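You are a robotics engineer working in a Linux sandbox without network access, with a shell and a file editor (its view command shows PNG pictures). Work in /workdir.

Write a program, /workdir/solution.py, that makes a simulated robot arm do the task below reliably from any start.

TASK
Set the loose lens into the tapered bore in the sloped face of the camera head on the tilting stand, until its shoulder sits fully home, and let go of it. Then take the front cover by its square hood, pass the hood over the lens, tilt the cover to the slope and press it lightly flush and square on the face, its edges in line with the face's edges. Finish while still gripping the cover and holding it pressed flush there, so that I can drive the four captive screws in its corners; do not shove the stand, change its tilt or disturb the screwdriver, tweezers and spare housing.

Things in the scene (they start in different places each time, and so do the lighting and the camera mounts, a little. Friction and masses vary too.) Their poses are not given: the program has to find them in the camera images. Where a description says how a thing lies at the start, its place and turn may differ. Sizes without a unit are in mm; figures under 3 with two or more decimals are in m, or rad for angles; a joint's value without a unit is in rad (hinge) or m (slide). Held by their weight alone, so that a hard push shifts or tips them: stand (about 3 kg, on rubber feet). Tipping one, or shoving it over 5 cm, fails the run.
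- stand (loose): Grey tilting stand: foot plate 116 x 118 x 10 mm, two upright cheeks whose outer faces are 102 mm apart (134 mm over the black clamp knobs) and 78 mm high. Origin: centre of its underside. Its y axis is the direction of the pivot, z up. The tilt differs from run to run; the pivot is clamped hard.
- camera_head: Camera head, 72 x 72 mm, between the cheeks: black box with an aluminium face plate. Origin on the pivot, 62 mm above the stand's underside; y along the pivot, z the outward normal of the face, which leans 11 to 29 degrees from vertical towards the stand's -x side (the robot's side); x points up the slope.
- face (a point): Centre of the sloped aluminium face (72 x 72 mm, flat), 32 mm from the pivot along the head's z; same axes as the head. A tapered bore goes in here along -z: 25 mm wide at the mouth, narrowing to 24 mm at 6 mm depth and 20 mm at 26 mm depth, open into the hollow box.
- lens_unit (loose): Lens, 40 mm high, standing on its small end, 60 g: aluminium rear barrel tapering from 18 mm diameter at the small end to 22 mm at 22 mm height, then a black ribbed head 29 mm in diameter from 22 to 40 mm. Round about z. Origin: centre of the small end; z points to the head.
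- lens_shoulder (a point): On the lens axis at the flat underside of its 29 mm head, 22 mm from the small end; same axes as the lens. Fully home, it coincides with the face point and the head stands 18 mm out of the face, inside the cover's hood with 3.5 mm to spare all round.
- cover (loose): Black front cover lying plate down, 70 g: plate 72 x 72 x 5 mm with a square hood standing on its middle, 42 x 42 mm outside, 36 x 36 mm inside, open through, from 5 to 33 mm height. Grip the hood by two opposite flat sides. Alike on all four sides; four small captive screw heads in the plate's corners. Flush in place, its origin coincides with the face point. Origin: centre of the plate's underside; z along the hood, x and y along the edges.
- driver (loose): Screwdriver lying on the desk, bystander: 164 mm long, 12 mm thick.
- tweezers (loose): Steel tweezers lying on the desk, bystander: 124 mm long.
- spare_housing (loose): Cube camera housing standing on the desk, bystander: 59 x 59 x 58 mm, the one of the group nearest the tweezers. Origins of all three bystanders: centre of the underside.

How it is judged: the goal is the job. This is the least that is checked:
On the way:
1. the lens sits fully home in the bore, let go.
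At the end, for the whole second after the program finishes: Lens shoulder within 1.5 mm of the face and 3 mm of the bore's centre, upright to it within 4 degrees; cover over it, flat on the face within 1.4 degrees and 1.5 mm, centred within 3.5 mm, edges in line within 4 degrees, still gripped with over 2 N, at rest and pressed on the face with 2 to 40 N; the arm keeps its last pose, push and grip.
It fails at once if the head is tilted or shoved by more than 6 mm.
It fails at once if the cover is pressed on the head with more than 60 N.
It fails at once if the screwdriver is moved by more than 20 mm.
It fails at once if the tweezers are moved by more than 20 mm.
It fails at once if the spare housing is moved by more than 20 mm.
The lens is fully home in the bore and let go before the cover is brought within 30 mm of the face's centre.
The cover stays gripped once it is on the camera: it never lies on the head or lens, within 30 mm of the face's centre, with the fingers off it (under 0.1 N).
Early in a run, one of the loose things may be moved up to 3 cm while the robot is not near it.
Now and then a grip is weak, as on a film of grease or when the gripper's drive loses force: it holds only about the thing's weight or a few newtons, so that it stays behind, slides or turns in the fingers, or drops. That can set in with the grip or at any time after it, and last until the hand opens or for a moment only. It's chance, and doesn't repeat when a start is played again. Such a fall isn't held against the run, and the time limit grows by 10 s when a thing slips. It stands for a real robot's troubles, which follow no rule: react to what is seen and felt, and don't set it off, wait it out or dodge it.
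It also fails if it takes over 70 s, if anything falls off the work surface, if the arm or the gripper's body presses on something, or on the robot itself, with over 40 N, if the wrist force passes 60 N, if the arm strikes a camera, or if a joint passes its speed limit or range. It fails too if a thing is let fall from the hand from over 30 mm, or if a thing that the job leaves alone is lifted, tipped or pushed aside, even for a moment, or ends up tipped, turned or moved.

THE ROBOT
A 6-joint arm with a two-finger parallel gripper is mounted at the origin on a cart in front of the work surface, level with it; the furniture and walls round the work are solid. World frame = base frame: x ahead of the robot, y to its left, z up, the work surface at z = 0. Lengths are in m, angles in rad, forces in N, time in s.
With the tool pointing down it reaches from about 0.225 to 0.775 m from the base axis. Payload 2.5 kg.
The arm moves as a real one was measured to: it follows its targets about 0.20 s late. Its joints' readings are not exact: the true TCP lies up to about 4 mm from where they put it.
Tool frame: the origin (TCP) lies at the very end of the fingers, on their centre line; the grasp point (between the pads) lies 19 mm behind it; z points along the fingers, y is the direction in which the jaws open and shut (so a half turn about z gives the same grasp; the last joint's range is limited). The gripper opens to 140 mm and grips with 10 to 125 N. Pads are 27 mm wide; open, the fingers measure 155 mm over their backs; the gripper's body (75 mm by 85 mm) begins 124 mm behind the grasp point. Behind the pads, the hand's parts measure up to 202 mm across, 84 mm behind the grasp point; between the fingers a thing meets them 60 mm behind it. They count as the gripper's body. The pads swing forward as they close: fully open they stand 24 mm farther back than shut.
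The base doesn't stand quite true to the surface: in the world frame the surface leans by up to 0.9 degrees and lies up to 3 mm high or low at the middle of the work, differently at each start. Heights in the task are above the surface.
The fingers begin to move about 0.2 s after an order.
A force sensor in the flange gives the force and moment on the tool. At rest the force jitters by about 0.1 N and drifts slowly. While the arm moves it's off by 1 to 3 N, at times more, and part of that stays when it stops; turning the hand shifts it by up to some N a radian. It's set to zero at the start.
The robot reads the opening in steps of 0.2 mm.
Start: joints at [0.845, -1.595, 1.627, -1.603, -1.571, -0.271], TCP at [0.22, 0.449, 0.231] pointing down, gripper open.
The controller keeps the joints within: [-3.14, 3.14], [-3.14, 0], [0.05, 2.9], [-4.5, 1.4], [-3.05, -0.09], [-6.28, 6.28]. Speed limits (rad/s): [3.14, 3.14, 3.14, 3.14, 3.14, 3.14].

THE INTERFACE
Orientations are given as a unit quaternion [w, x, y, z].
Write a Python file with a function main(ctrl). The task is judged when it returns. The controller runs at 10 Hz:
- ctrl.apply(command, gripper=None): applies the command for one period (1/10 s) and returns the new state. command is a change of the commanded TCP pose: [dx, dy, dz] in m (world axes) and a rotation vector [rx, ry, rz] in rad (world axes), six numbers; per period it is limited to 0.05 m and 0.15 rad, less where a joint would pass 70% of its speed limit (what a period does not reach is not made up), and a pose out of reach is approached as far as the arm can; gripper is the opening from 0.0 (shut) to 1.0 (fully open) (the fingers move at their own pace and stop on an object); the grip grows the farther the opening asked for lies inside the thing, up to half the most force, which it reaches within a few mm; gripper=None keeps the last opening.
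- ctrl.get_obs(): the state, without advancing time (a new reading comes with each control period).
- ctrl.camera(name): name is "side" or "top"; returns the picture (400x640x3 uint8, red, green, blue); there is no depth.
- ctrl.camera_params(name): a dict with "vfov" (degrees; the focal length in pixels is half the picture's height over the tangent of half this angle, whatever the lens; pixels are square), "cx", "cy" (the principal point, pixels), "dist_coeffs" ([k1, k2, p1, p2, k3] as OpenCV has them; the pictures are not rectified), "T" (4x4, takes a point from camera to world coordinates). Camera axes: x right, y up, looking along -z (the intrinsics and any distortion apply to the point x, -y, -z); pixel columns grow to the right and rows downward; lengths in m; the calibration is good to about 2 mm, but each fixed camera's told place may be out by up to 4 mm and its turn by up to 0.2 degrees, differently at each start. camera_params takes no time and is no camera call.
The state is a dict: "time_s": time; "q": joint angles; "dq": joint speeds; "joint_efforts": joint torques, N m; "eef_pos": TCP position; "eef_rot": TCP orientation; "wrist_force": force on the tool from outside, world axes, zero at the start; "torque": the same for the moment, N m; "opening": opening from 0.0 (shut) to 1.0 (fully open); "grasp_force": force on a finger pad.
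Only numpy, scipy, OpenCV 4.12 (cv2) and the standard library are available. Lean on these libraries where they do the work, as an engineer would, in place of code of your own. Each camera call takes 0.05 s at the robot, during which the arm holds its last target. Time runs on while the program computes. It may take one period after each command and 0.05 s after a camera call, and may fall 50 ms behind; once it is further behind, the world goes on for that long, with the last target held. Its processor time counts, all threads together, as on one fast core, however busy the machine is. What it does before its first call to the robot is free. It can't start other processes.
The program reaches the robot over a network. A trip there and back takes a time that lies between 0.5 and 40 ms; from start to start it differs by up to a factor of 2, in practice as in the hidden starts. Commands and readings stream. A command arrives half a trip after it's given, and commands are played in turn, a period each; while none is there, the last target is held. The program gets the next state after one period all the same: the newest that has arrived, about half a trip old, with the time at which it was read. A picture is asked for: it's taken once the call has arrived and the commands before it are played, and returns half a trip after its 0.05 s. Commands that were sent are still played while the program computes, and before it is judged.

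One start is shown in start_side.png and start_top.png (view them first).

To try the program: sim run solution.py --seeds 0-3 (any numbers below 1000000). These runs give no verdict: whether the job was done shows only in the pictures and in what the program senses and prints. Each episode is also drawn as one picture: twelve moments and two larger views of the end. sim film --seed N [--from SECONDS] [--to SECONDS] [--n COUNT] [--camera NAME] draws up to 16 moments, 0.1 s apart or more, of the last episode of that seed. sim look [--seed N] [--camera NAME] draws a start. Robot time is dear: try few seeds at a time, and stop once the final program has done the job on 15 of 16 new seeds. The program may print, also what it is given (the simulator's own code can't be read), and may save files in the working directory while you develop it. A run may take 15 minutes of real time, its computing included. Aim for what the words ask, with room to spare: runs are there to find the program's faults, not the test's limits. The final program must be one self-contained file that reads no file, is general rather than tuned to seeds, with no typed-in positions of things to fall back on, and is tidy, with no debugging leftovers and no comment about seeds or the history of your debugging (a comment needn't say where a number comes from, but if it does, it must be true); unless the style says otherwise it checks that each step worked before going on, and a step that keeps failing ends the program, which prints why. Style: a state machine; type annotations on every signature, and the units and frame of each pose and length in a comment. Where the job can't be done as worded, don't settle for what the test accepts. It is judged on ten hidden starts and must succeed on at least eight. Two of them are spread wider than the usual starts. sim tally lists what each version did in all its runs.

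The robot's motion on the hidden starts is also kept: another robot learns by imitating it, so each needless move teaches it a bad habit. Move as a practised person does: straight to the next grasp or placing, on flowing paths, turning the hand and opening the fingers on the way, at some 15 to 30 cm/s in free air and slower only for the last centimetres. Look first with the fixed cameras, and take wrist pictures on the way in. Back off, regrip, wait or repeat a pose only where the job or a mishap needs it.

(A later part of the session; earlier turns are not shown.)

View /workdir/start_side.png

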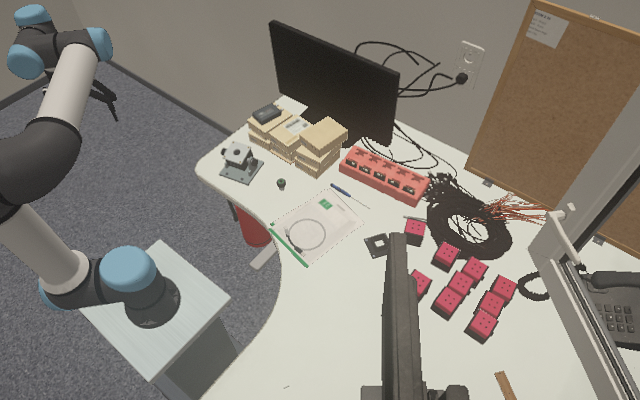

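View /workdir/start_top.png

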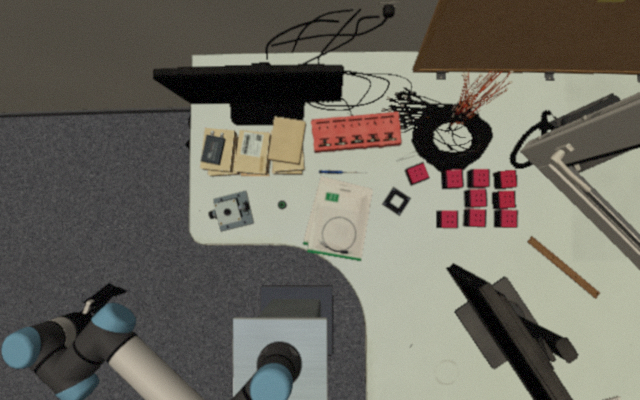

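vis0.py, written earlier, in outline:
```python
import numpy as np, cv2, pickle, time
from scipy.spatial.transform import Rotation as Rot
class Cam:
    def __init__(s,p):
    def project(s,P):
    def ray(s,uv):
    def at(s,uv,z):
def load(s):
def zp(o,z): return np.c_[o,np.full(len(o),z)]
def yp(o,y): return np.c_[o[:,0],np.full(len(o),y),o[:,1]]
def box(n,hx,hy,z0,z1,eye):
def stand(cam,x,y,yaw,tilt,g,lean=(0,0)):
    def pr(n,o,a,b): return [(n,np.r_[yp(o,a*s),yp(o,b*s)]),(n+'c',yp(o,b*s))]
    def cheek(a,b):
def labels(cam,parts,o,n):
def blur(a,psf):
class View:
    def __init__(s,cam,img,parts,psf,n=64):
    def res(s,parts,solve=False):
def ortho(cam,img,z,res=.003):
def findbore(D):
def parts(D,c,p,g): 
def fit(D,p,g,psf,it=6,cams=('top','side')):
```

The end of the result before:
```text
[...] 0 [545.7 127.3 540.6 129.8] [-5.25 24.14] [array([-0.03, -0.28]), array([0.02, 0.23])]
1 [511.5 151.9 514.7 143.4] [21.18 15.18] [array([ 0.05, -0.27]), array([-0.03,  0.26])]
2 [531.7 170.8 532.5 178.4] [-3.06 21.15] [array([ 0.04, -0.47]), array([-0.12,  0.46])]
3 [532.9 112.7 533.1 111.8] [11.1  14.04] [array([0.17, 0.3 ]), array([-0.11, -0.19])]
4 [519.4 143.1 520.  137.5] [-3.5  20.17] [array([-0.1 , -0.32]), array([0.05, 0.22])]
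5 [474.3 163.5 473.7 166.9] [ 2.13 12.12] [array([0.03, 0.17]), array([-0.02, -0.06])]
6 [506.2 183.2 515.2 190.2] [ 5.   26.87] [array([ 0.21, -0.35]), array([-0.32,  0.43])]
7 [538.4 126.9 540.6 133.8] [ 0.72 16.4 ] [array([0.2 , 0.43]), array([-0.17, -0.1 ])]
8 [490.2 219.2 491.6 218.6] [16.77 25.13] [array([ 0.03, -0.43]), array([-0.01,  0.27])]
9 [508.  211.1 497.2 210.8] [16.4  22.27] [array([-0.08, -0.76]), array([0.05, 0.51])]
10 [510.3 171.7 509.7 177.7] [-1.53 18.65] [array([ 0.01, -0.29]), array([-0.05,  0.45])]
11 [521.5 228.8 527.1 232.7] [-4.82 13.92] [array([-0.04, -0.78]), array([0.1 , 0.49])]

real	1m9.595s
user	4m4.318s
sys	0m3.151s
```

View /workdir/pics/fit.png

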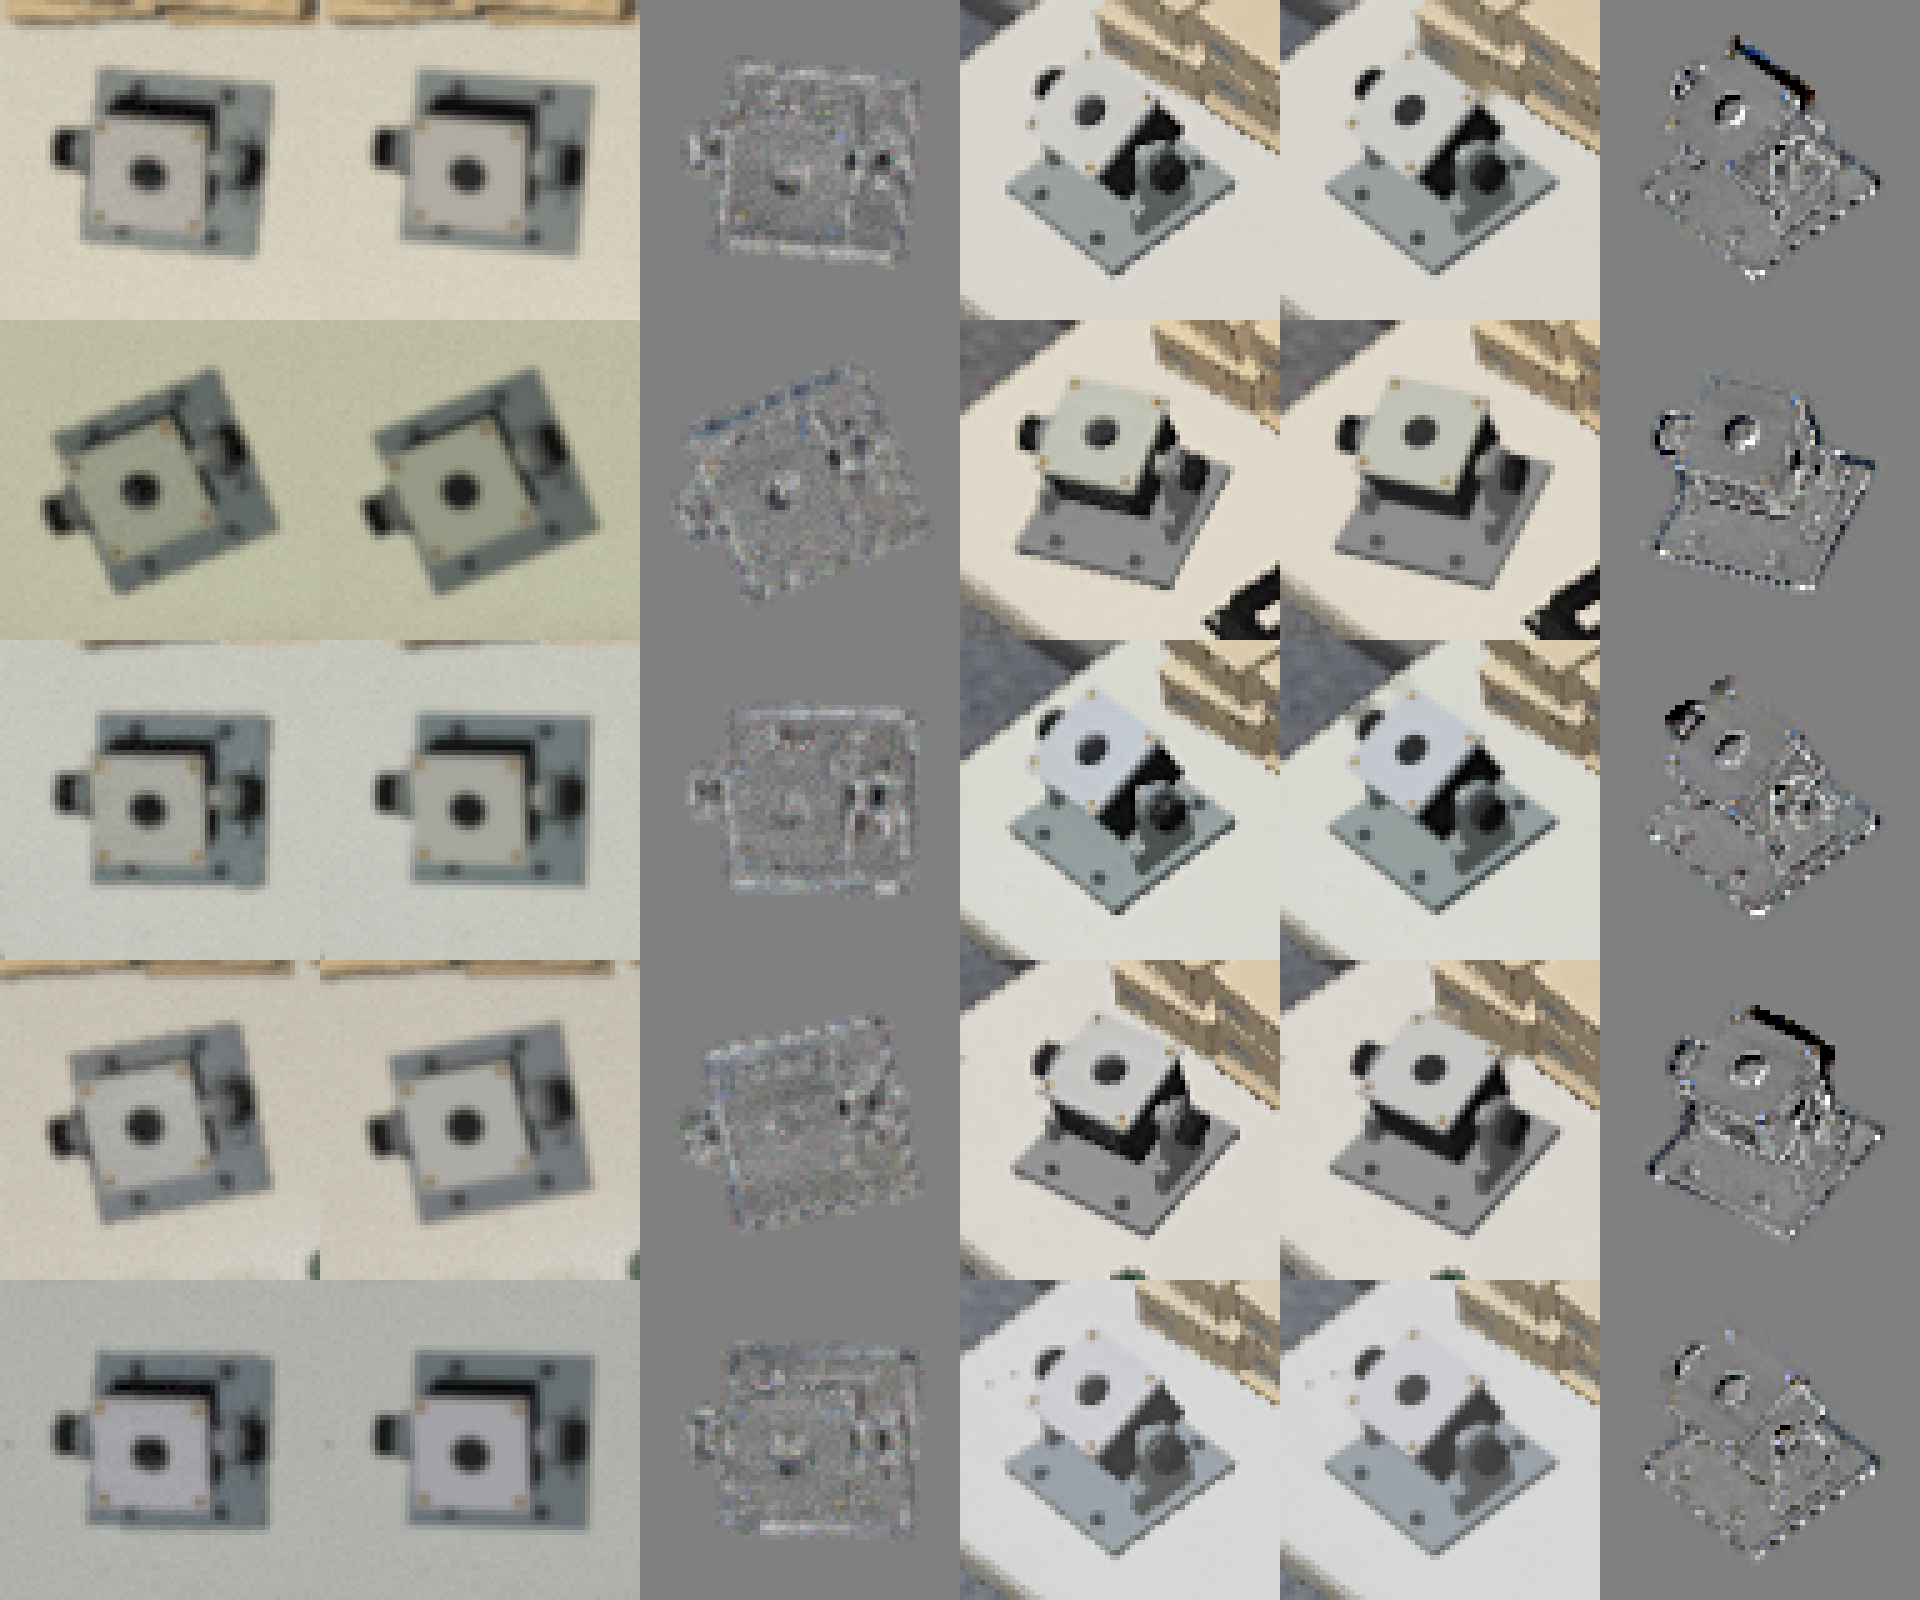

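```bash
cd /workdir; python3 -c "
from vis0 import *
D=load(3)
for c,pts in (('top',[(1596-1440,184),(1772-1440,194)]),('side',[(1584-1440,129),(1713-1440,251)])):
  for (x,y),z in zip(pts,(.035,.008)): print(c,D[c][0].at((170+x/1.5-.2,110+y/1.5-.2),z))
"
cat > ex1.py <<'E'
import numpy as np, pickle
from scipy.spatial.transform import Rotation as Rot
def main(ctrl):
    o=ctrl.get_obs(); S={'p':o['eef_pos'].copy(),'R':Rot.from_quat(o['eef_rot'],scalar_first=True)}; log=[];pics=[]
    def step(p,R,g=None,tag=''):
        o=ctrl.apply(np.r_[p-S['p'],(R*S['R'].inv()).as_rotvec()],g); S['p']=p.copy();S['R']=R; log.append({**o,'cp':p.copy(),'cR':R.as_matrix(),'tag':tag}); return o
    def move(p,R,T,g=None,w=5,tag='move'):
        p=np.array(p);p0,R0=S['p'],S['R'];n=int(T*10);rv=(R*R0.inv()).as_rotvec()
        for i in range(1,n+1):
            s=i/n;s=s*s*(3-2*s); step(p0+(p-p0)*s,Rot.from_rotvec(rv*s)*R0,g,tag)
        for i in range(w): step(p,R,g,tag+'w')
    def snap(n): pics.append(dict(n=n,top=ctrl.camera('top'),side=ctrl.camera('side'),obs=ctrl.get_obs()))
    def down(az): a=np.radians(az); y=np.array([np.cos(a),np.sin(a),0]); z=np.array([0,0,-1.]); return Rot.from_matrix(np.c_[np.cross(y,z),y,z])
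    def press(d,F,n):
        f0=log[-1]['wrist_force']
        for i in range(n):
            o=step(S['p']+d*.0005,S['R'],tag='press')
            if np.linalg.norm(o['wrist_force']-f0)>F: break
        move(S['p'],S['R'],0,w=10,tag='hold')
    try:
        L=np.array([.4335,.0165,0]); L[:2]=LENS
        up=np.array([0,0,1.])
        move(L+up*.2,down(-26),2.5,.45,0); move(L+up*.07,down(-26),1); snap('pre')
        move(L+up*.07,down(20),1); snap('pre20')
        move(L+up*.07,down(-70),1.5); snap('pre-70')
        move(L+up*.07,down(-26),1,w=0);move(L+up*.027,down(-26),.7); snap('at')
        move(S['p'],S['R'],0,.15,12,'close'); snap('closed')
        move(L+up*.08,down(-26),.7); snap('lift'); move(L+up*.17,down(-26),.7,w=0)
        H=Rot.from_euler('ZY',[11.1,-14.04],degrees=True); n=H.apply(up); F=np.array([.533,.1123,.062])+.032*n
        for az in(-90,0,-35):
            move(F+n*.045,H*down(az),1.5); snap('hov%d'%az)
        move(F+n*.032,S['R'],.5); press(-n,10,75); snap('in')
        if (S['p']-F)@n<.014:
            move(S['p'],S['R'],0,.45,10,'open'); move(S['p']+n*.06,S['R'],.7); snap('out')
    finally:
        pickle.dump(dict(log=log,pics=pics,top_p=ctrl.camera_params('top'),side_p=ctrl.camera_params('side')),open('data/ex1.pkl','wb'))
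E
```

```text
top [0.43304635 0.00081977 0.035     ]
top [ 0.40564841 -0.38779421  0.008     ]
side [ 0.43171399 -0.00269208  0.035     ]
side [ 0.40371898 -0.38911109  0.008     ]
```

```bash
cd /workdir; sed -i 's/=LENS/=(.4325,0)/' ex1.py; time sim run ex1.py --seeds 3; python3 -c "
from vis0 import *
np.set_printoptions(suppress=True,linewidth=200)
d=pickle.load(open('data/ex1.pkl','rb'))
for i,l in enumerate(d['log']):
  if i<42 or l['tag'] not in('move',) : print('%.2f'%l['time_s'],l['tag'],(l['cp']*1000).round(1),((l['eef_pos']-l['cp'])*1000).round(2),l['wrist_force'].round(2),l['torque'].round(3),round(l['opening']*140,1),round(l['grasp_force'],1))
rows=[]
for c in('top','side'):
  cam=Cam(d[c+'_p']);r=[]
  for p in d['pics']:
    u=cam.project(p['obs']['eef_pos']);x,y=u.round().astype(int)
    im=cv2.resize(p[c][y-32:y+32,x-32:x+32,::-1],None,fx=5,fy=5,interpolation=cv2.INTER_NEAREST); cv2.circle(im,(162,162),2,(0,0,255)); r.append(im)
  r+=[r[0]*0]*(12-len(r)); rows+=[np.hstack(r[:6]),np.hstack(r[6:])]
cv2.imwrite('pics/ex.png',np.vstack(rows))
"
```

View /workdir/pics/ex.png

```text
seed 3: ran (30.87 s)
  peaks (forces smoothed over 0.04 s; joint_speed as a share of its limit): {'wrist_N': 27.74, 'joint_speed': 0.47}
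seed 3 drawn, picture: /workdir/pics/film_13_3.png
1 run
0.09 move [220.6 447.1 231. ] [-0.91  2.01  0.15] [ 0.08 -0.18  0.07] [ 0.011 -0.001  0.001] 140.1 0.0
0.19 move [223.5 441.  230.6] [-3.42  7.21  0.51] [0.03 0.35 0.15] [ 0.057  0.02  -0.003] 140.1 0.0
0.29 move [228.1 431.3 230. ] [-6.52 13.72  0.9 ] [-0.3   0.48 -0.68] [0.067 0.026 0.003] 121.8 0.0
0.39 move [234.2 418.4 229.1] [-9.61 20.46  1.41] [-0.25  0.73 -0.75] [0.073 0.03  0.003] 96.9 0.0
0.49 move [241.8 402.5 227.9] [-12.51  26.8    1.9 ] [-0.41 -0.26 -0.11] [0.065 0.028 0.014] 71.8 0.0
0.59 move [250.5 384.  226.7] [-15.09  32.57   2.32] [-0.69  1.   -0.3 ] [0.064 0.036 0.005] 63.1 0.0
0.69 move [260.3 363.3 225.2] [-17.36  37.69   2.76] [-0.2   0.44 -0.02] [0.044 0.033 0.003] 63.1 0.0
0.79 move [271.1 340.6 223.7] [-19.26  42.14   3.12] [-0.92  0.72 -0.97] [ 0.041  0.041 -0.004] 63.1 0.0
0.89 move [282.5 316.5 222. ] [-20.81  45.89   3.41] [-0.36  1.44 -0.57] [ 0.03   0.022 -0.009] 63.1 0.0
0.99 move [294.6 291.1 220.2] [-22.08  48.93   3.67] [ 0.07  0.4  -0.53] [0.029 0.018 0.002] 63.1 0.0
1.09 move [307.  264.8 218.4] [-23.03  51.31   3.8 ] [ 0.37  0.05 -0.82] [ 0.014  0.009 -0.008] 63.1 0.0
1.19 move [319.7 238.1 216.5] [-23.65  53.03   3.92] [-0.26 -0.18 -0.54] [ 0.018  0.009 -0.001] 63.1 0.0
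1.29 move [332.4 211.1 214.7] [-24.04  54.07   3.94] [-0.15  0.14 -0.37] [ 0.006 -0.001 -0.006] 63.1 0.0
1.39 move [345.1 184.4 212.8] [-24.09  54.42   3.95] [-0.54  0.14  0.44] [-0.004 -0.005 -0.006] 63.1 0.0
1.49 move [357.6 158.1 211. ] [-23.89  54.08   3.84] [-0.03  0.13 -1.07] [-0.019  0.003  0.005] 63.1 0.0
1.59 move [369.6 132.7 209.2] [-23.43  53.04   3.72] [-0.53 -0.91  0.62] [-0.015 -0.003  0.003] 63.1 0.0
1.69 move [381.1 108.6 207.5] [-22.59  51.28   3.6 ] [0.81 0.58 0.44] [-0.034 -0.011  0.002] 63.1 0.0
1.79 move [391.8  85.9 206. ] [-21.5   48.77   3.36] [ 0.53 -0.86  0.04] [-0.035 -0.009 -0.001] 63.1 0.0
1.89 move [401.6  65.2 204.5] [-20.11  45.53   3.16] [ 0.29 -0.61 -1.35] [-0.037 -0.022  0.005] 63.1 0.0
1.99 move [410.4  46.7 203.2] [-18.41  41.56   2.87] [ 0.01  0.29 -0.23] [-0.045 -0.022 -0.015] 63.1 0.0
2.09 move [417.9  30.8 202.1] [-16.39  36.87   2.61] [-0.17 -0.56 -0.04] [-0.056 -0.025  0.003] 63.1 0.0
2.19 move [424.   17.9 201.2] [-14.02  31.42   2.21] [-0.05  0.12 -0.95] [-0.053 -0.033  0.016] 63.1 0.0
2.29 move [428.6   8.2 200.6] [-11.34  25.28   1.78] [ 0.32 -0.42 -0.04] [-0.072 -0.047 -0.006] 63.1 0.0
2.39 move [431.5   2.1 200.1] [-8.28 18.43  1.29] [-0.56 -0.49  0.59] [-0.09  -0.047 -0.004] 63.1 0.0
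2.49 move [432.5   0.  200. ] [-4.91 10.88  0.76] [-0.38 -0.75 -0.65] [-0.078 -0.041 -0.001] 63.1 0.0
2.59 move [432.5   0.  196.4] [-2.16  4.85  3.85] [ 0.18 -0.37 -0.59] [-0.075 -0.049  0.005] 63.1 0.0
2.69 move [432.5   0.  186.5] [-0.74  1.84 12.06] [ 0.11 -0.35 -0.13] [-0.052 -0.016  0.005] 63.1 0.0
2.79 move [432.5   0.  171.9] [-0.11  0.61 21.44] [ 0.26 -0.76  0.66] [-0.022 -0.022 -0.001] 63.1 0.0
2.89 move [432.5   0.  154.2] [ 0.2   0.15 29.33] [-0.32 -0.23  0.24] [-0.019 -0.012 -0.001] 63.1 0.0
2.99 move [432.5   0.  135. ] [ 0.44 -0.07 34.79] [-0.09 -0.15  0.41] [-0.01  -0.003 -0.011] 63.1 0.0
3.09 move [432.5   0.  115.8] [ 0.59 -0.17 37.34] [-1.26 -0.36 -0.05] [-0.011 -0.003 -0.003] 63.1 0.0
3.19 move [432.5   0.   98.1] [ 0.63 -0.2  36.74] [-0.47 -0.18 -0.59] [-0.014 -0.006 -0.   ] 63.1 0.0
3.29 move [432.5   0.   83.5] [ 0.63 -0.23 33.08] [-0.2  -0.44 -0.65] [-0.017 -0.004  0.003] 63.1 0.0
3.39 move [432.5   0.   73.6] [ 0.49 -0.19 26.28] [-0.49 -0.74 -0.59] [-0.016 -0.004 -0.005] 63.1 0.0
3.49 move [432.5   0.   70. ] [ 0.26 -0.09 16.32] [ 0.01 -0.4  -0.46] [-0.02  -0.012  0.004] 63.1 0.0
3.59 movew [432.5   0.   70. ] [ 0.07 -0.05  7.34] [-0.1  -0.1  -0.64] [-0.006 -0.01   0.012] 63.1 0.0
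3.69 movew [432.5   0.   70. ] [ 0.03 -0.05  2.91] [-0.24  0.   -0.51] [-0.011 -0.016  0.003] 63.1 0.0
3.79 movew [432.5   0.   70. ] [-0.03 -0.01  1.05] [ 0.12 -0.01 -0.23] [-0.005 -0.008  0.006] 63.1 0.0
3.89 movew [432.5   0.   70. ] [0.01 0.01 0.4 ] [-0.1   0.21  0.  ] [-0.009 -0.01  -0.005] 63.1 0.0
3.99 movew [432.5   0.   70. ] [ 0.02 -0.03  0.13] [ 0.06 -0.   -0.39] [-0.006 -0.011  0.   ] 63.1 0.0
4.22 move [432.5   0.   70. ] [ 0.05 -0.02  0.04] [ 0.01  0.09 -0.13] [-0.007 -0.018  0.001] 63.1 0.0
4.32 move [432.5   0.   70. ] [ 0.   -0.   -0.01] [-0.03 -0.14 -0.1 ] [ 0.007 -0.006  0.003] 63.1 0.0
5.22 movew [432.5   0.   70. ] [-0.    0.   -0.01] [-1.5   0.2  -0.26] [-0.003  0.001  0.02 ] 63.1 0.0
5.32 movew [432.5   0.   70. ] [ 0.02 -0.02 -0.  ] [-1.27  0.12  0.27] [0.    0.007 0.019] 63.1 0.0
5.42 movew [432.5   0.   70. ] [0.03 0.01 0.02] [-1.34  0.21 -0.05] [-0.007 -0.006  0.018] 63.1 0.0
5.52 movew [432.5   0.   70. ] [ 0.04 -0.03  0.03] [-1.27  0.69  0.01] [-0.001 -0.003  0.011] 63.1 0.0
5.62 movew [432.5   0.   70. ] [0.03 0.   0.02] [-1.12  0.3  -0.24] [-0.01   0.001  0.012] 63.1 0.0
7.34 movew [432.5   0.   70. ] [0.03 0.   0.01] [ 0.44 -1.44  0.15] [-0.038 -0.012 -0.018] 63.1 0.0
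7.44 movew [432.5   0.   70. ] [ 0.01 -0.03 -0.01] [ 0.27 -1.21 -0.23] [-0.029 -0.014 -0.017] 63.1 0.0
7.54 movew [432.5   0.   70. ] [ 0.02 -0.02  0.02] [ 0.59 -1.33 -0.06] [-0.025 -0.01  -0.02 ] 63.1 0.0
7.64 movew [432.5   0.   70. ] [ 0.05 -0.04  0.03] [ 0.36 -1.48 -0.26] [-0.039 -0.008 -0.006] 63.1 0.0
7.74 movew [432.5   0.   70. ] [ 0.01 -0.03 -0.01] [ 0.66 -1.46 -0.16] [-0.028 -0.018 -0.008] 63.1 0.0
9.67 movew [432.5   0.   27. ] [-0.02  0.    4.42] [ 0.02 -0.24 -0.2 ] [-0.016 -0.01   0.001] 63.1 0.0
9.77 movew [432.5   0.   27. ] [-0.03  0.01  1.73] [ 0.12 -0.1   0.14] [-0.015 -0.014 -0.   ] 63.1 0.0
9.87 movew [432.5   0.   27. ] [-0.04 -0.02  0.64] [-0.25  0.02 -0.17] [-0.013 -0.003 -0.005] 63.1 0.0
9.97 movew [432.5   0.   27. ] [-0.   -0.    0.23] [ 0.06 -0.36 -0.22] [-0.006 -0.014 -0.005] 63.1 0.0
10.07 movew [432.5   0.   27. ] [ 0.01 -0.02  0.08] [ 0.05  0.08 -0.05] [-0.012 -0.023 -0.001] 63.1 0.0
10.29 closew [432.5   0.   27. ] [ 0.02 -0.01  0.02] [ 0.01 -0.15  0.01] [-0.009 -0.004  0.009] 63.1 0.0
10.39 closew [432.5   0.   27. ] [ 0.01 -0.01  0.01] [-0.17 -0.04  0.21] [-0.019 -0.009  0.005] 63.1 0.0
10.49 closew [432.5   0.   27. ] [ 0.02 -0.03  0.01] [-0.34 -0.23  0.18] [-0.012 -0.017  0.004] 44.8 0.0
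10.59 closew [432.5   0.   27. ] [ 0.3  -0.09  0.31] [-2.07  1.05  9.34] [0.271 0.684 0.017] 23.9 61.2
10.69 closew [432.5   0.   27. ] [ 0.33 -0.11  0.34] [-1.35  0.2   7.03] [0.105 0.423 0.004] 23.9 60.9
10.79 closew [432.5   0.   27. ] [ 0.36 -0.13  0.36] [-1.51  0.45  6.76] [0.115 0.423 0.   ] 23.9 60.9
10.89 closew [432.5   0.   27. ] [ 0.34 -0.13  0.36] [-1.31  0.2   6.74] [0.106 0.42  0.01 ] 23.9 60.9
10.99 closew [432.5   0.   27. ] [ 0.31 -0.1   0.34] [-1.38  0.24  6.71] [0.11  0.413 0.003] 23.9 60.9
11.09 closew [432.5   0.   27. ] [ 0.35 -0.12  0.38] [-1.39  0.3   6.74] [0.109 0.406 0.009] 23.9 60.9
11.19 closew [432.5   0.   27. ] [ 0.34 -0.09  0.36] [-1.31  0.52  7.  ] [0.109 0.409 0.014] 23.9 60.9
11.29 closew [432.5   0.   27. ] [ 0.34 -0.11  0.35] [-1.41  0.41  7.  ] [0.109 0.418 0.002] 23.9 60.9
11.39 closew [432.5   0.   27. ] [ 0.33 -0.08  0.36] [-1.44  0.09  7.  ] [0.096 0.412 0.004] 23.9 60.9
12.32 movew [432.5   0.   80. ] [ 0.25 -0.08 -5.51] [-0.18 -0.02 -0.77] [-0.023 -0.007  0.003] 23.9 61.1
12.42 movew [432.5   0.   80. ] [ 0.16 -0.03 -2.18] [ 0.09 -0.06 -0.79] [-0.026 -0.003 -0.01 ] 23.9 61.1
12.52 movew [432.5   0.   80. ] [ 0.05 -0.02 -0.86] [-0.11 -0.16 -1.15] [-0.021 -0.008  0.001] 23.9 61.1
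12.62 movew [432.5   0.   80. ] [-0.    0.02 -0.35] [ 0.07  0.04 -1.17] [-0.017 -0.006 -0.004] 23.9 61.1
12.72 movew [432.5   0.   80. ] [ 0.04 -0.01 -0.12] [-0.21  0.06 -1.25] [-0.02  -0.001 -0.007] 23.9 61.1
15.14 movew [514.7 108.7 136.7] [-2.37 -3.06  0.78] [ 0.58 -1.08 -0.14] [-0.082  0.462 -0.021] 23.9 61.1
15.24 movew [514.7 108.7 136.7] [-0.98 -1.17  0.24] [-0.05 -1.61 -0.07] [-0.099  0.483 -0.018] 23.9 61.1
15.34 movew [514.7 108.7 136.7] [-0.41 -0.44  0.06] [ 0.34 -1.65 -0.17] [-0.12   0.484 -0.02 ] 23.9 61.1
15.44 movew [514.7 108.7 136.7] [-0.18 -0.17 -0.04] [ 0.23 -2.15 -0.62] [-0.128  0.492 -0.023] 23.9 61.1
15.54 movew [514.7 108.7 136.7] [-0.1  -0.04 -0.05] [ 0.58 -1.98 -0.47] [-0.12   0.493 -0.017] 23.9 61.1
17.27 movew [514.7 108.7 136.7] [-0.04  0.   -0.06] [-0.88 -0.07 -1.26] [-0.114  0.51   0.015] 23.9 61.1
17.37 movew [514.7 108.7 136.7] [-0.   -0.01 -0.01] [-1.39  0.07 -0.6 ] [-0.113  0.512  0.017] 23.9 61.1
17.47 movew [514.7 108.7 136.7] [-0.04 -0.03 -0.08] [-1.4   0.26 -0.7 ] [-0.106  0.511  0.01 ] 23.9 61.1
17.57 movew [514.7 108.7 136.7] [-0.04 -0.01 -0.08] [-1.21  0.38 -0.78] [-0.104  0.505  0.017] 23.9 61.1
17.67 movew [514.7 108.7 136.7] [-0.02 -0.01 -0.04] [-1.08  0.12 -0.78] [-0.108  0.497  0.014] 23.9 61.1
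19.39 movew [514.7 108.7 136.7] [-0.01 -0.03 -0.05] [-0.21 -0.52 -0.53] [-0.121  0.497 -0.003] 23.9 61.1
19.49 movew [514.7 108.7 136.7] [-0.04 -0.   -0.09] [-0.35 -0.51 -0.36] [-0.114  0.506  0.012] 23.9 61.1
19.59 movew [514.7 108.7 136.7] [-0.03 -0.02 -0.08] [-0.06 -0.41 -0.45] [-0.114  0.493 -0.002] 23.9 61.1
19.69 movew [514.7 108.7 136.7] [-0.02 -0.03 -0.04] [-0.07 -0.46 -0.44] [-0.11   0.492 -0.011] 23.9 61.1
19.79 movew [514.7 108.7 136.7] [-0.03  0.03 -0.06] [-0.12 -0.5  -0.28] [-0.111  0.491  0.003] 23.9 61.1
20.52 movew [517.8 109.3 124.1] [-0.6  -0.14  2.09] [-0.25 -0.11 -0.49] [-0.107  0.49   0.004] 23.9 61.1
20.62 movew [517.8 109.3 124.1] [-0.28 -0.04  0.77] [ 0.04 -0.04 -0.58] [-0.114  0.496 -0.001] 23.9 61.1
20.72 movew [517.8 109.3 124.1] [-0.12 -0.03  0.24] [-0.47 -0.16 -0.22] [-0.102  0.486  0.001] 23.9 61.1
20.82 movew [517.8 109.3 124.1] [-0.07 -0.01  0.06] [-0.18  0.   -0.01] [-0.109  0.497  0.006] 23.9 61.1
20.92 movew [517.8 109.3 124.1] [-0.03 -0.   -0.02] [-0.25  0.02 -0.2 ] [-0.116  0.493 -0.003] 23.9 61.1
21.02 press [517.9 109.3 123.6] [-0.16 -0.02  0.41] [-0.38  0.08 -0.56] [-0.101  0.494 -0.003] 23.9 61.1
21.12 press [518.  109.4 123.1] [-0.21 -0.05  0.73] [-0.17 -0.18 -0.21] [-0.115  0.494 -0.007] 23.9 61.1
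21.22 press [518.1 109.4 122.6] [-0.25 -0.06  0.84] [-0.1  -0.11 -0.21] [-0.105  0.5   -0.003] 23.9 61.1
21.32 press [518.2 109.4 122.1] [-0.27 -0.07  0.89] [-0.19 -0.07 -0.3 ] [-0.11   0.502 -0.009] 23.9 61.1
21.42 press [518.4 109.4 121.7] [-0.28 -0.05  0.91] [-0.08 -0.18 -0.15] [-0.113  0.494 -0.012] 23.9 61.1
21.52 press [518.5 109.5 121.2] [-0.27 -0.04  0.95] [ 0.21  0.12 -0.24] [-0.11   0.495  0.005] 23.9 61.1
21.62 press [518.6 109.5 120.7] [-0.29 -0.06  0.89] [-0.3  -0.44 -0.45] [-0.113  0.494  0.006] 23.9 61.1
21.72 press [518.7 109.5 120.2] [-0.29 -0.03  0.9 ] [-0.06 -0.24  0.2 ] [-0.111  0.489  0.002] 23.9 61.1
21.82 press [518.8 109.5 119.7] [-0.3  -0.07  0.91] [-0.12  0.14  0.15] [-0.11   0.494  0.006] 23.9 61.1
21.92 press [519.  109.5 119.2] [-0.3  -0.06  0.88] [-0.08 -0.31 -0.21] [-0.093  0.482 -0.   ] 23.9 61.1
22.02 press [519.1 109.6 118.8] [-0.29 -0.11  0.89] [-0.16  0.12 -0.44] [-0.105  0.498 -0.001] 23.9 61.1
22.12 press [519.2 109.6 118.3] [-0.27 -0.07  0.9 ] [-0.08 -0.29 -0.27] [-0.108  0.494 -0.003] 23.9 61.1
22.22 press [519.3 109.6 117.8] [-0.28 -0.03  0.93] [-0.41 -0.21 -0.33] [-0.114  0.499  0.001] 23.9 61.1
22.32 press [519.4 109.6 117.3] [-0.29 -0.06  0.9 ] [-0.05 -0.05 -0.09] [-0.103  0.497 -0.003] 23.9 61.1
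22.42 press [519.5 109.7 116.8] [-0.27 -0.08  0.95] [-0.33 -0.07  0.02] [-0.113  0.495  0.005] 23.9 61.1
22.52 press [519.7 109.7 116.3] [-0.28 -0.08  0.92] [-0.09 -0.17 -0.19] [-0.108  0.493  0.001] 23.9 61.1
22.62 press [519.8 109.7 115.8] [-0.27 -0.08  0.94] [-0.06 -0.07 -0.06] [-0.111  0.503 -0.002] 23.9 61.1
22.72 press [519.9 109.7 115.4] [-0.29 -0.08  0.89] [-0.09 -0.03 -0.07] [-0.111  0.5    0.005] 23.9 61.1
22.82 press [520.  109.8 114.9] [-0.28 -0.07  0.89] [-0.19 -0.05 -0.34] [-0.098  0.495  0.006] 23.9 61.1
22.92 press [520.1 109.8 114.4] [-0.27 -0.08  0.91] [-0.11  0.1  -0.08] [-0.106  0.488 -0.   ] 23.9 61.1
23.02 press [520.3 109.8 113.9] [-0.28 -0.08  0.91] [ 0.33 -0.19 -0.41] [-0.11   0.487  0.002] 23.9 61.1
23.12 press [520.4 109.8 113.4] [-0.25 -0.06  0.98] [ 0.2   0.13 -0.59] [-0.114  0.498 -0.   ] 23.9 61.1
23.22 press [520.5 109.8 112.9] [-0.29 -0.08  0.88] [ 0.18  0.05 -0.3 ] [-0.101  0.489  0.001] 23.9 61.1
23.32 press [520.6 109.9 112.4] [-0.28 -0.11  0.93] [ 0.35  0.01 -0.1 ] [-0.11   0.484  0.007] 23.9 61.1
23.42 press [520.7 109.9 112. ] [-0.29 -0.07  0.9 ] [ 0.07 -0.17 -0.39] [-0.108  0.489 -0.005] 23.9 61.1
23.52 press [520.9 109.9 111.5] [-0.28 -0.07  0.91] [ 0.12 -0.09 -0.46] [-0.111  0.487 -0.005] 23.9 61.1
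23.62 press [521.  109.9 111. ] [-0.29 -0.07  0.89] [ 0.06  0.02 -0.44] [-0.112  0.482 -0.005] 23.9 61.1
23.72 press [521.1 110.  110.5] [-0.27 -0.04  0.93] [-0.15  0.17 -0.44] [-0.112  0.496  0.007] 23.9 61.1
23.82 press [521.2 110.  110. ] [-0.29 -0.04  0.91] [-0.13  0.29 -0.23] [-0.11   0.501  0.001] 23.9 61.1
23.92 press [521.3 110.  109.5] [-0.29 -0.04  0.9 ] [-0.23  0.21 -0.08] [-0.102  0.489  0.01 ] 23.9 61.1
24.02 press [521.5 110.  109.1] [-0.28 -0.06  0.93] [ 0.04  0.12 -0.17] [-0.108  0.49   0.006] 23.9 61.1
24.12 press [521.6 110.1 108.6] [-0.29 -0.05  0.89] [-0.13  0.06 -0.44] [-0.101  0.493  0.   ] 23.9 61.1
24.22 press [521.7 110.1 108.1] [-0.27 -0.08  0.93] [-0.43 -0.1  -0.42] [-0.11   0.507  0.001] 23.9 61.1
24.32 press [521.8 110.1 107.6] [-0.27 -0.05  0.91] [-0.11 -0.   -0.18] [-0.105  0.491 -0.008] 23.9 61.1
24.42 press [521.9 110.1 107.1] [-0.28 -0.05  0.92] [-0.28  0.1  -0.41] [-0.104  0.496  0.007] 23.9 61.1
24.52 press [522.  110.2 106.6] [-0.28 -0.06  0.9 ] [-0.05  0.01 -0.1 ] [-0.101  0.487 -0.001] 23.9 61.1
24.62 press [522.2 110.2 106.1] [-0.28 -0.06  0.93] [-0.06  0.08 -0.04] [-0.11   0.492  0.002] 23.9 61.1
24.72 press [522.3 110.2 105.7] [-0.3  -0.05  0.89] [-0.    0.02 -0.32] [-0.106  0.49   0.002] 23.9 61.1
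24.82 press [522.4 110.2 105.2] [-0.28 -0.07  0.91] [-0.26  0.01 -0.23] [-0.109  0.506  0.005] 23.9 61.1
24.92 press [522.5 110.2 104.7] [-0.29 -0.03  0.89] [-0.23  0.   -0.32] [-0.106  0.496 -0.005] 23.9 61.1
25.02 press [522.6 110.3 104.2] [-0.29 -0.07  0.88] [-0.42  0.39 -0.3 ] [-0.097  0.501  0.008] 23.9 61.1
25.12 press [522.8 110.3 103.7] [-0.29 -0.06  0.91] [-0.29  0.28 -0.47] [-0.104  0.489  0.012] 23.9 61.1
25.22 press [522.9 110.3 103.2] [-0.27 -0.05  0.93] [ 0.16  0.13 -0.47] [-0.105  0.492  0.008] 23.9 61.1
25.32 press [523.  110.3 102.7] [-0.27 -0.08  0.9 ] [-0.18  0.03 -0.28] [-0.105  0.501 -0.002] 23.9 61.1
25.42 press [523.1 110.4 102.3] [-0.29 -0.09  0.93] [-0.14  0.09 -0.36] [-0.1    0.504  0.002] 23.9 61.1
25.52 press [523.2 110.4 101.8] [-0.27 -0.06  0.92] [-0.15 -0.03 -0.28] [-0.109  0.494  0.001] 23.9 61.1
25.62 press [523.4 110.4 101.3] [-0.26 -0.05  0.93] [ 0.01 -0.06 -0.51] [-0.119  0.486  0.003] 23.9 61.1
25.72 press [523.5 110.4 100.8] [-0.26 -0.06  0.94] [ 0.03 -0.31 -0.18] [-0.118  0.502  0.004] 23.9 61.1
25.82 press [523.6 110.5 100.3] [-0.27 -0.04  0.92] [-0.02 -0.1  -0.49] [-0.11   0.495  0.006] 23.9 61.1
25.92 press [523.7 110.5  99.8] [-0.25 -0.07  0.95] [-0.42  0.13  0.79] [-0.058  0.536  0.01 ] 23.9 61.2
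26.02 press [523.8 110.5  99.3] [-0.18 -0.06  1.16] [-5.08 -0.29  7.32] [-0.028  1.544  0.088] 23.9 61.9
26.12 press [524.  110.5  98.9] [-0.06 -0.06  1.53] [-8.47 -0.77 13.28] [-0.09   2.179  0.116] 23.9 62.4
26.22 holdw [524.  110.5  98.9] [ 0.23 -0.07  1.42] [-10.94  -1.11  18.05] [-0.137  2.583  0.126] 23.9 62.9
26.32 holdw [524.  110.5  98.9] [ 0.35 -0.07  1.35] [-13.53  -1.56  21.69] [-0.175  3.199  0.147] 23.9 63.2
26.42 holdw [524.  110.5  98.9] [ 0.35 -0.07  1.28] [-14.66  -1.54  22.4 ] [-0.187  3.408  0.159] 23.9 63.3
26.52 holdw [524.  110.5  98.9] [ 0.4  -0.08  1.33] [-15.26  -1.61  23.14] [-0.202  3.485  0.163] 23.9 63.4
26.62 holdw [524.  110.5  98.9] [ 0.39 -0.07  1.29] [-15.3   -1.61  23.35] [-0.2    3.522  0.162] 23.9 63.4
26.72 holdw [524.  110.5  98.9] [ 0.39 -0.07  1.28] [-15.15  -1.55  23.28] [-0.201  3.525  0.16 ] 23.9 63.4
26.82 holdw [524.  110.5  98.9] [ 0.4  -0.07  1.31] [-15.18  -1.54  23.31] [-0.209  3.554  0.155] 23.9 63.4
26.92 holdw [524.  110.5  98.9] [ 0.42 -0.06  1.32] [-15.25  -1.76  23.34] [-0.209  3.536  0.168] 23.9 63.4
27.02 holdw [524.  110.5  98.9] [ 0.41 -0.11  1.32] [-15.52  -1.53  23.44] [-0.198  3.541  0.157] 23.9 63.4
27.12 holdw [524.  110.5  98.9] [ 0.38 -0.04  1.28] [-15.32  -1.67  23.53] [-0.206  3.535  0.174] 23.9 63.4
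27.34 openw [524.  110.5  98.9] [ 0.39 -0.06  1.3 ] [-15.21  -1.67  23.2 ] [-0.206  3.528  0.165] 23.9 63.4
27.44 openw [524.  110.5  98.9] [ 0.41 -0.03  1.31] [-15.21  -1.69  23.26] [-0.202  3.535  0.171] 23.9 63.4
27.54 openw [524.  110.5  98.9] [ 0.15 -0.02  0.46] [-0.48  0.02 -0.67] [-0.099  0.482  0.011] 42.0 0.0
27.64 openw [524.  110.5  98.9] [0.   0.   0.01] [-0.37 -0.01  0.16] [-0.102  0.458  0.005] 62.7 0.0
27.74 openw [524.  110.5  98.9] [ 0.02 -0.02  0.02] [-0.05 -0.13 -0.12] [-0.106  0.445 -0.002] 63.1 0.0
27.84 openw [524.  110.5  98.9] [ 0.   -0.04 -0.01] [-0.19  0.04 -0.04] [-0.099  0.452  0.   ] 63.1 0.0
27.94 openw [524.  110.5  98.9] [ 0.01 -0.04 -0.01] [-0.3  -0.16 -0.1 ] [-0.104  0.458 -0.002] 63.1 0.0
28.04 openw [524.  110.5  98.9] [ 0.03 -0.    0.02] [-0.38  0.09  0.11] [-0.106  0.458 -0.008] 63.1 0.0
28.14 openw [524.  110.5  98.9] [ 0.03 -0.   -0.  ] [ 0.08 -0.2  -0.06] [-0.1    0.45   0.012] 63.1 0.0
28.24 openw [524.  110.5  98.9] [ 0.05 -0.01  0.05] [-0.23 -0.03 -0.02] [-0.107  0.454 -0.005] 63.1 0.0
29.04 movew [509.7 107.7 157.1] [ 1.78  0.28 -5.92] [-0.11 -0.1   0.66] [-0.101  0.448 -0.006] 63.1 0.0
29.14 movew [509.7 107.7 157.1] [ 0.78  0.1  -2.3 ] [-0.14  0.13  0.19] [-0.101  0.454  0.008] 63.1 0.0
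29.24 movew [509.7 107.7 157.1] [ 0.33  0.02 -0.82] [-0.19  0.07 -0.14] [-0.09   0.447  0.002] 63.1 0.0
29.34 movew [509.7 107.7 157.1] [ 0.12  0.03 -0.32] [-0.14 -0.25  0.08] [-0.102  0.452 -0.005] 63.1 0.0
29.44 movew [509.7 107.7 157.1] [ 0.08  0.01 -0.1 ] [-0.01  0.09 -0.16] [-0.103  0.457  0.002] 63.1 0.0

real	1m19.527s
user	0m0.048s
sys	0m0.012s
```

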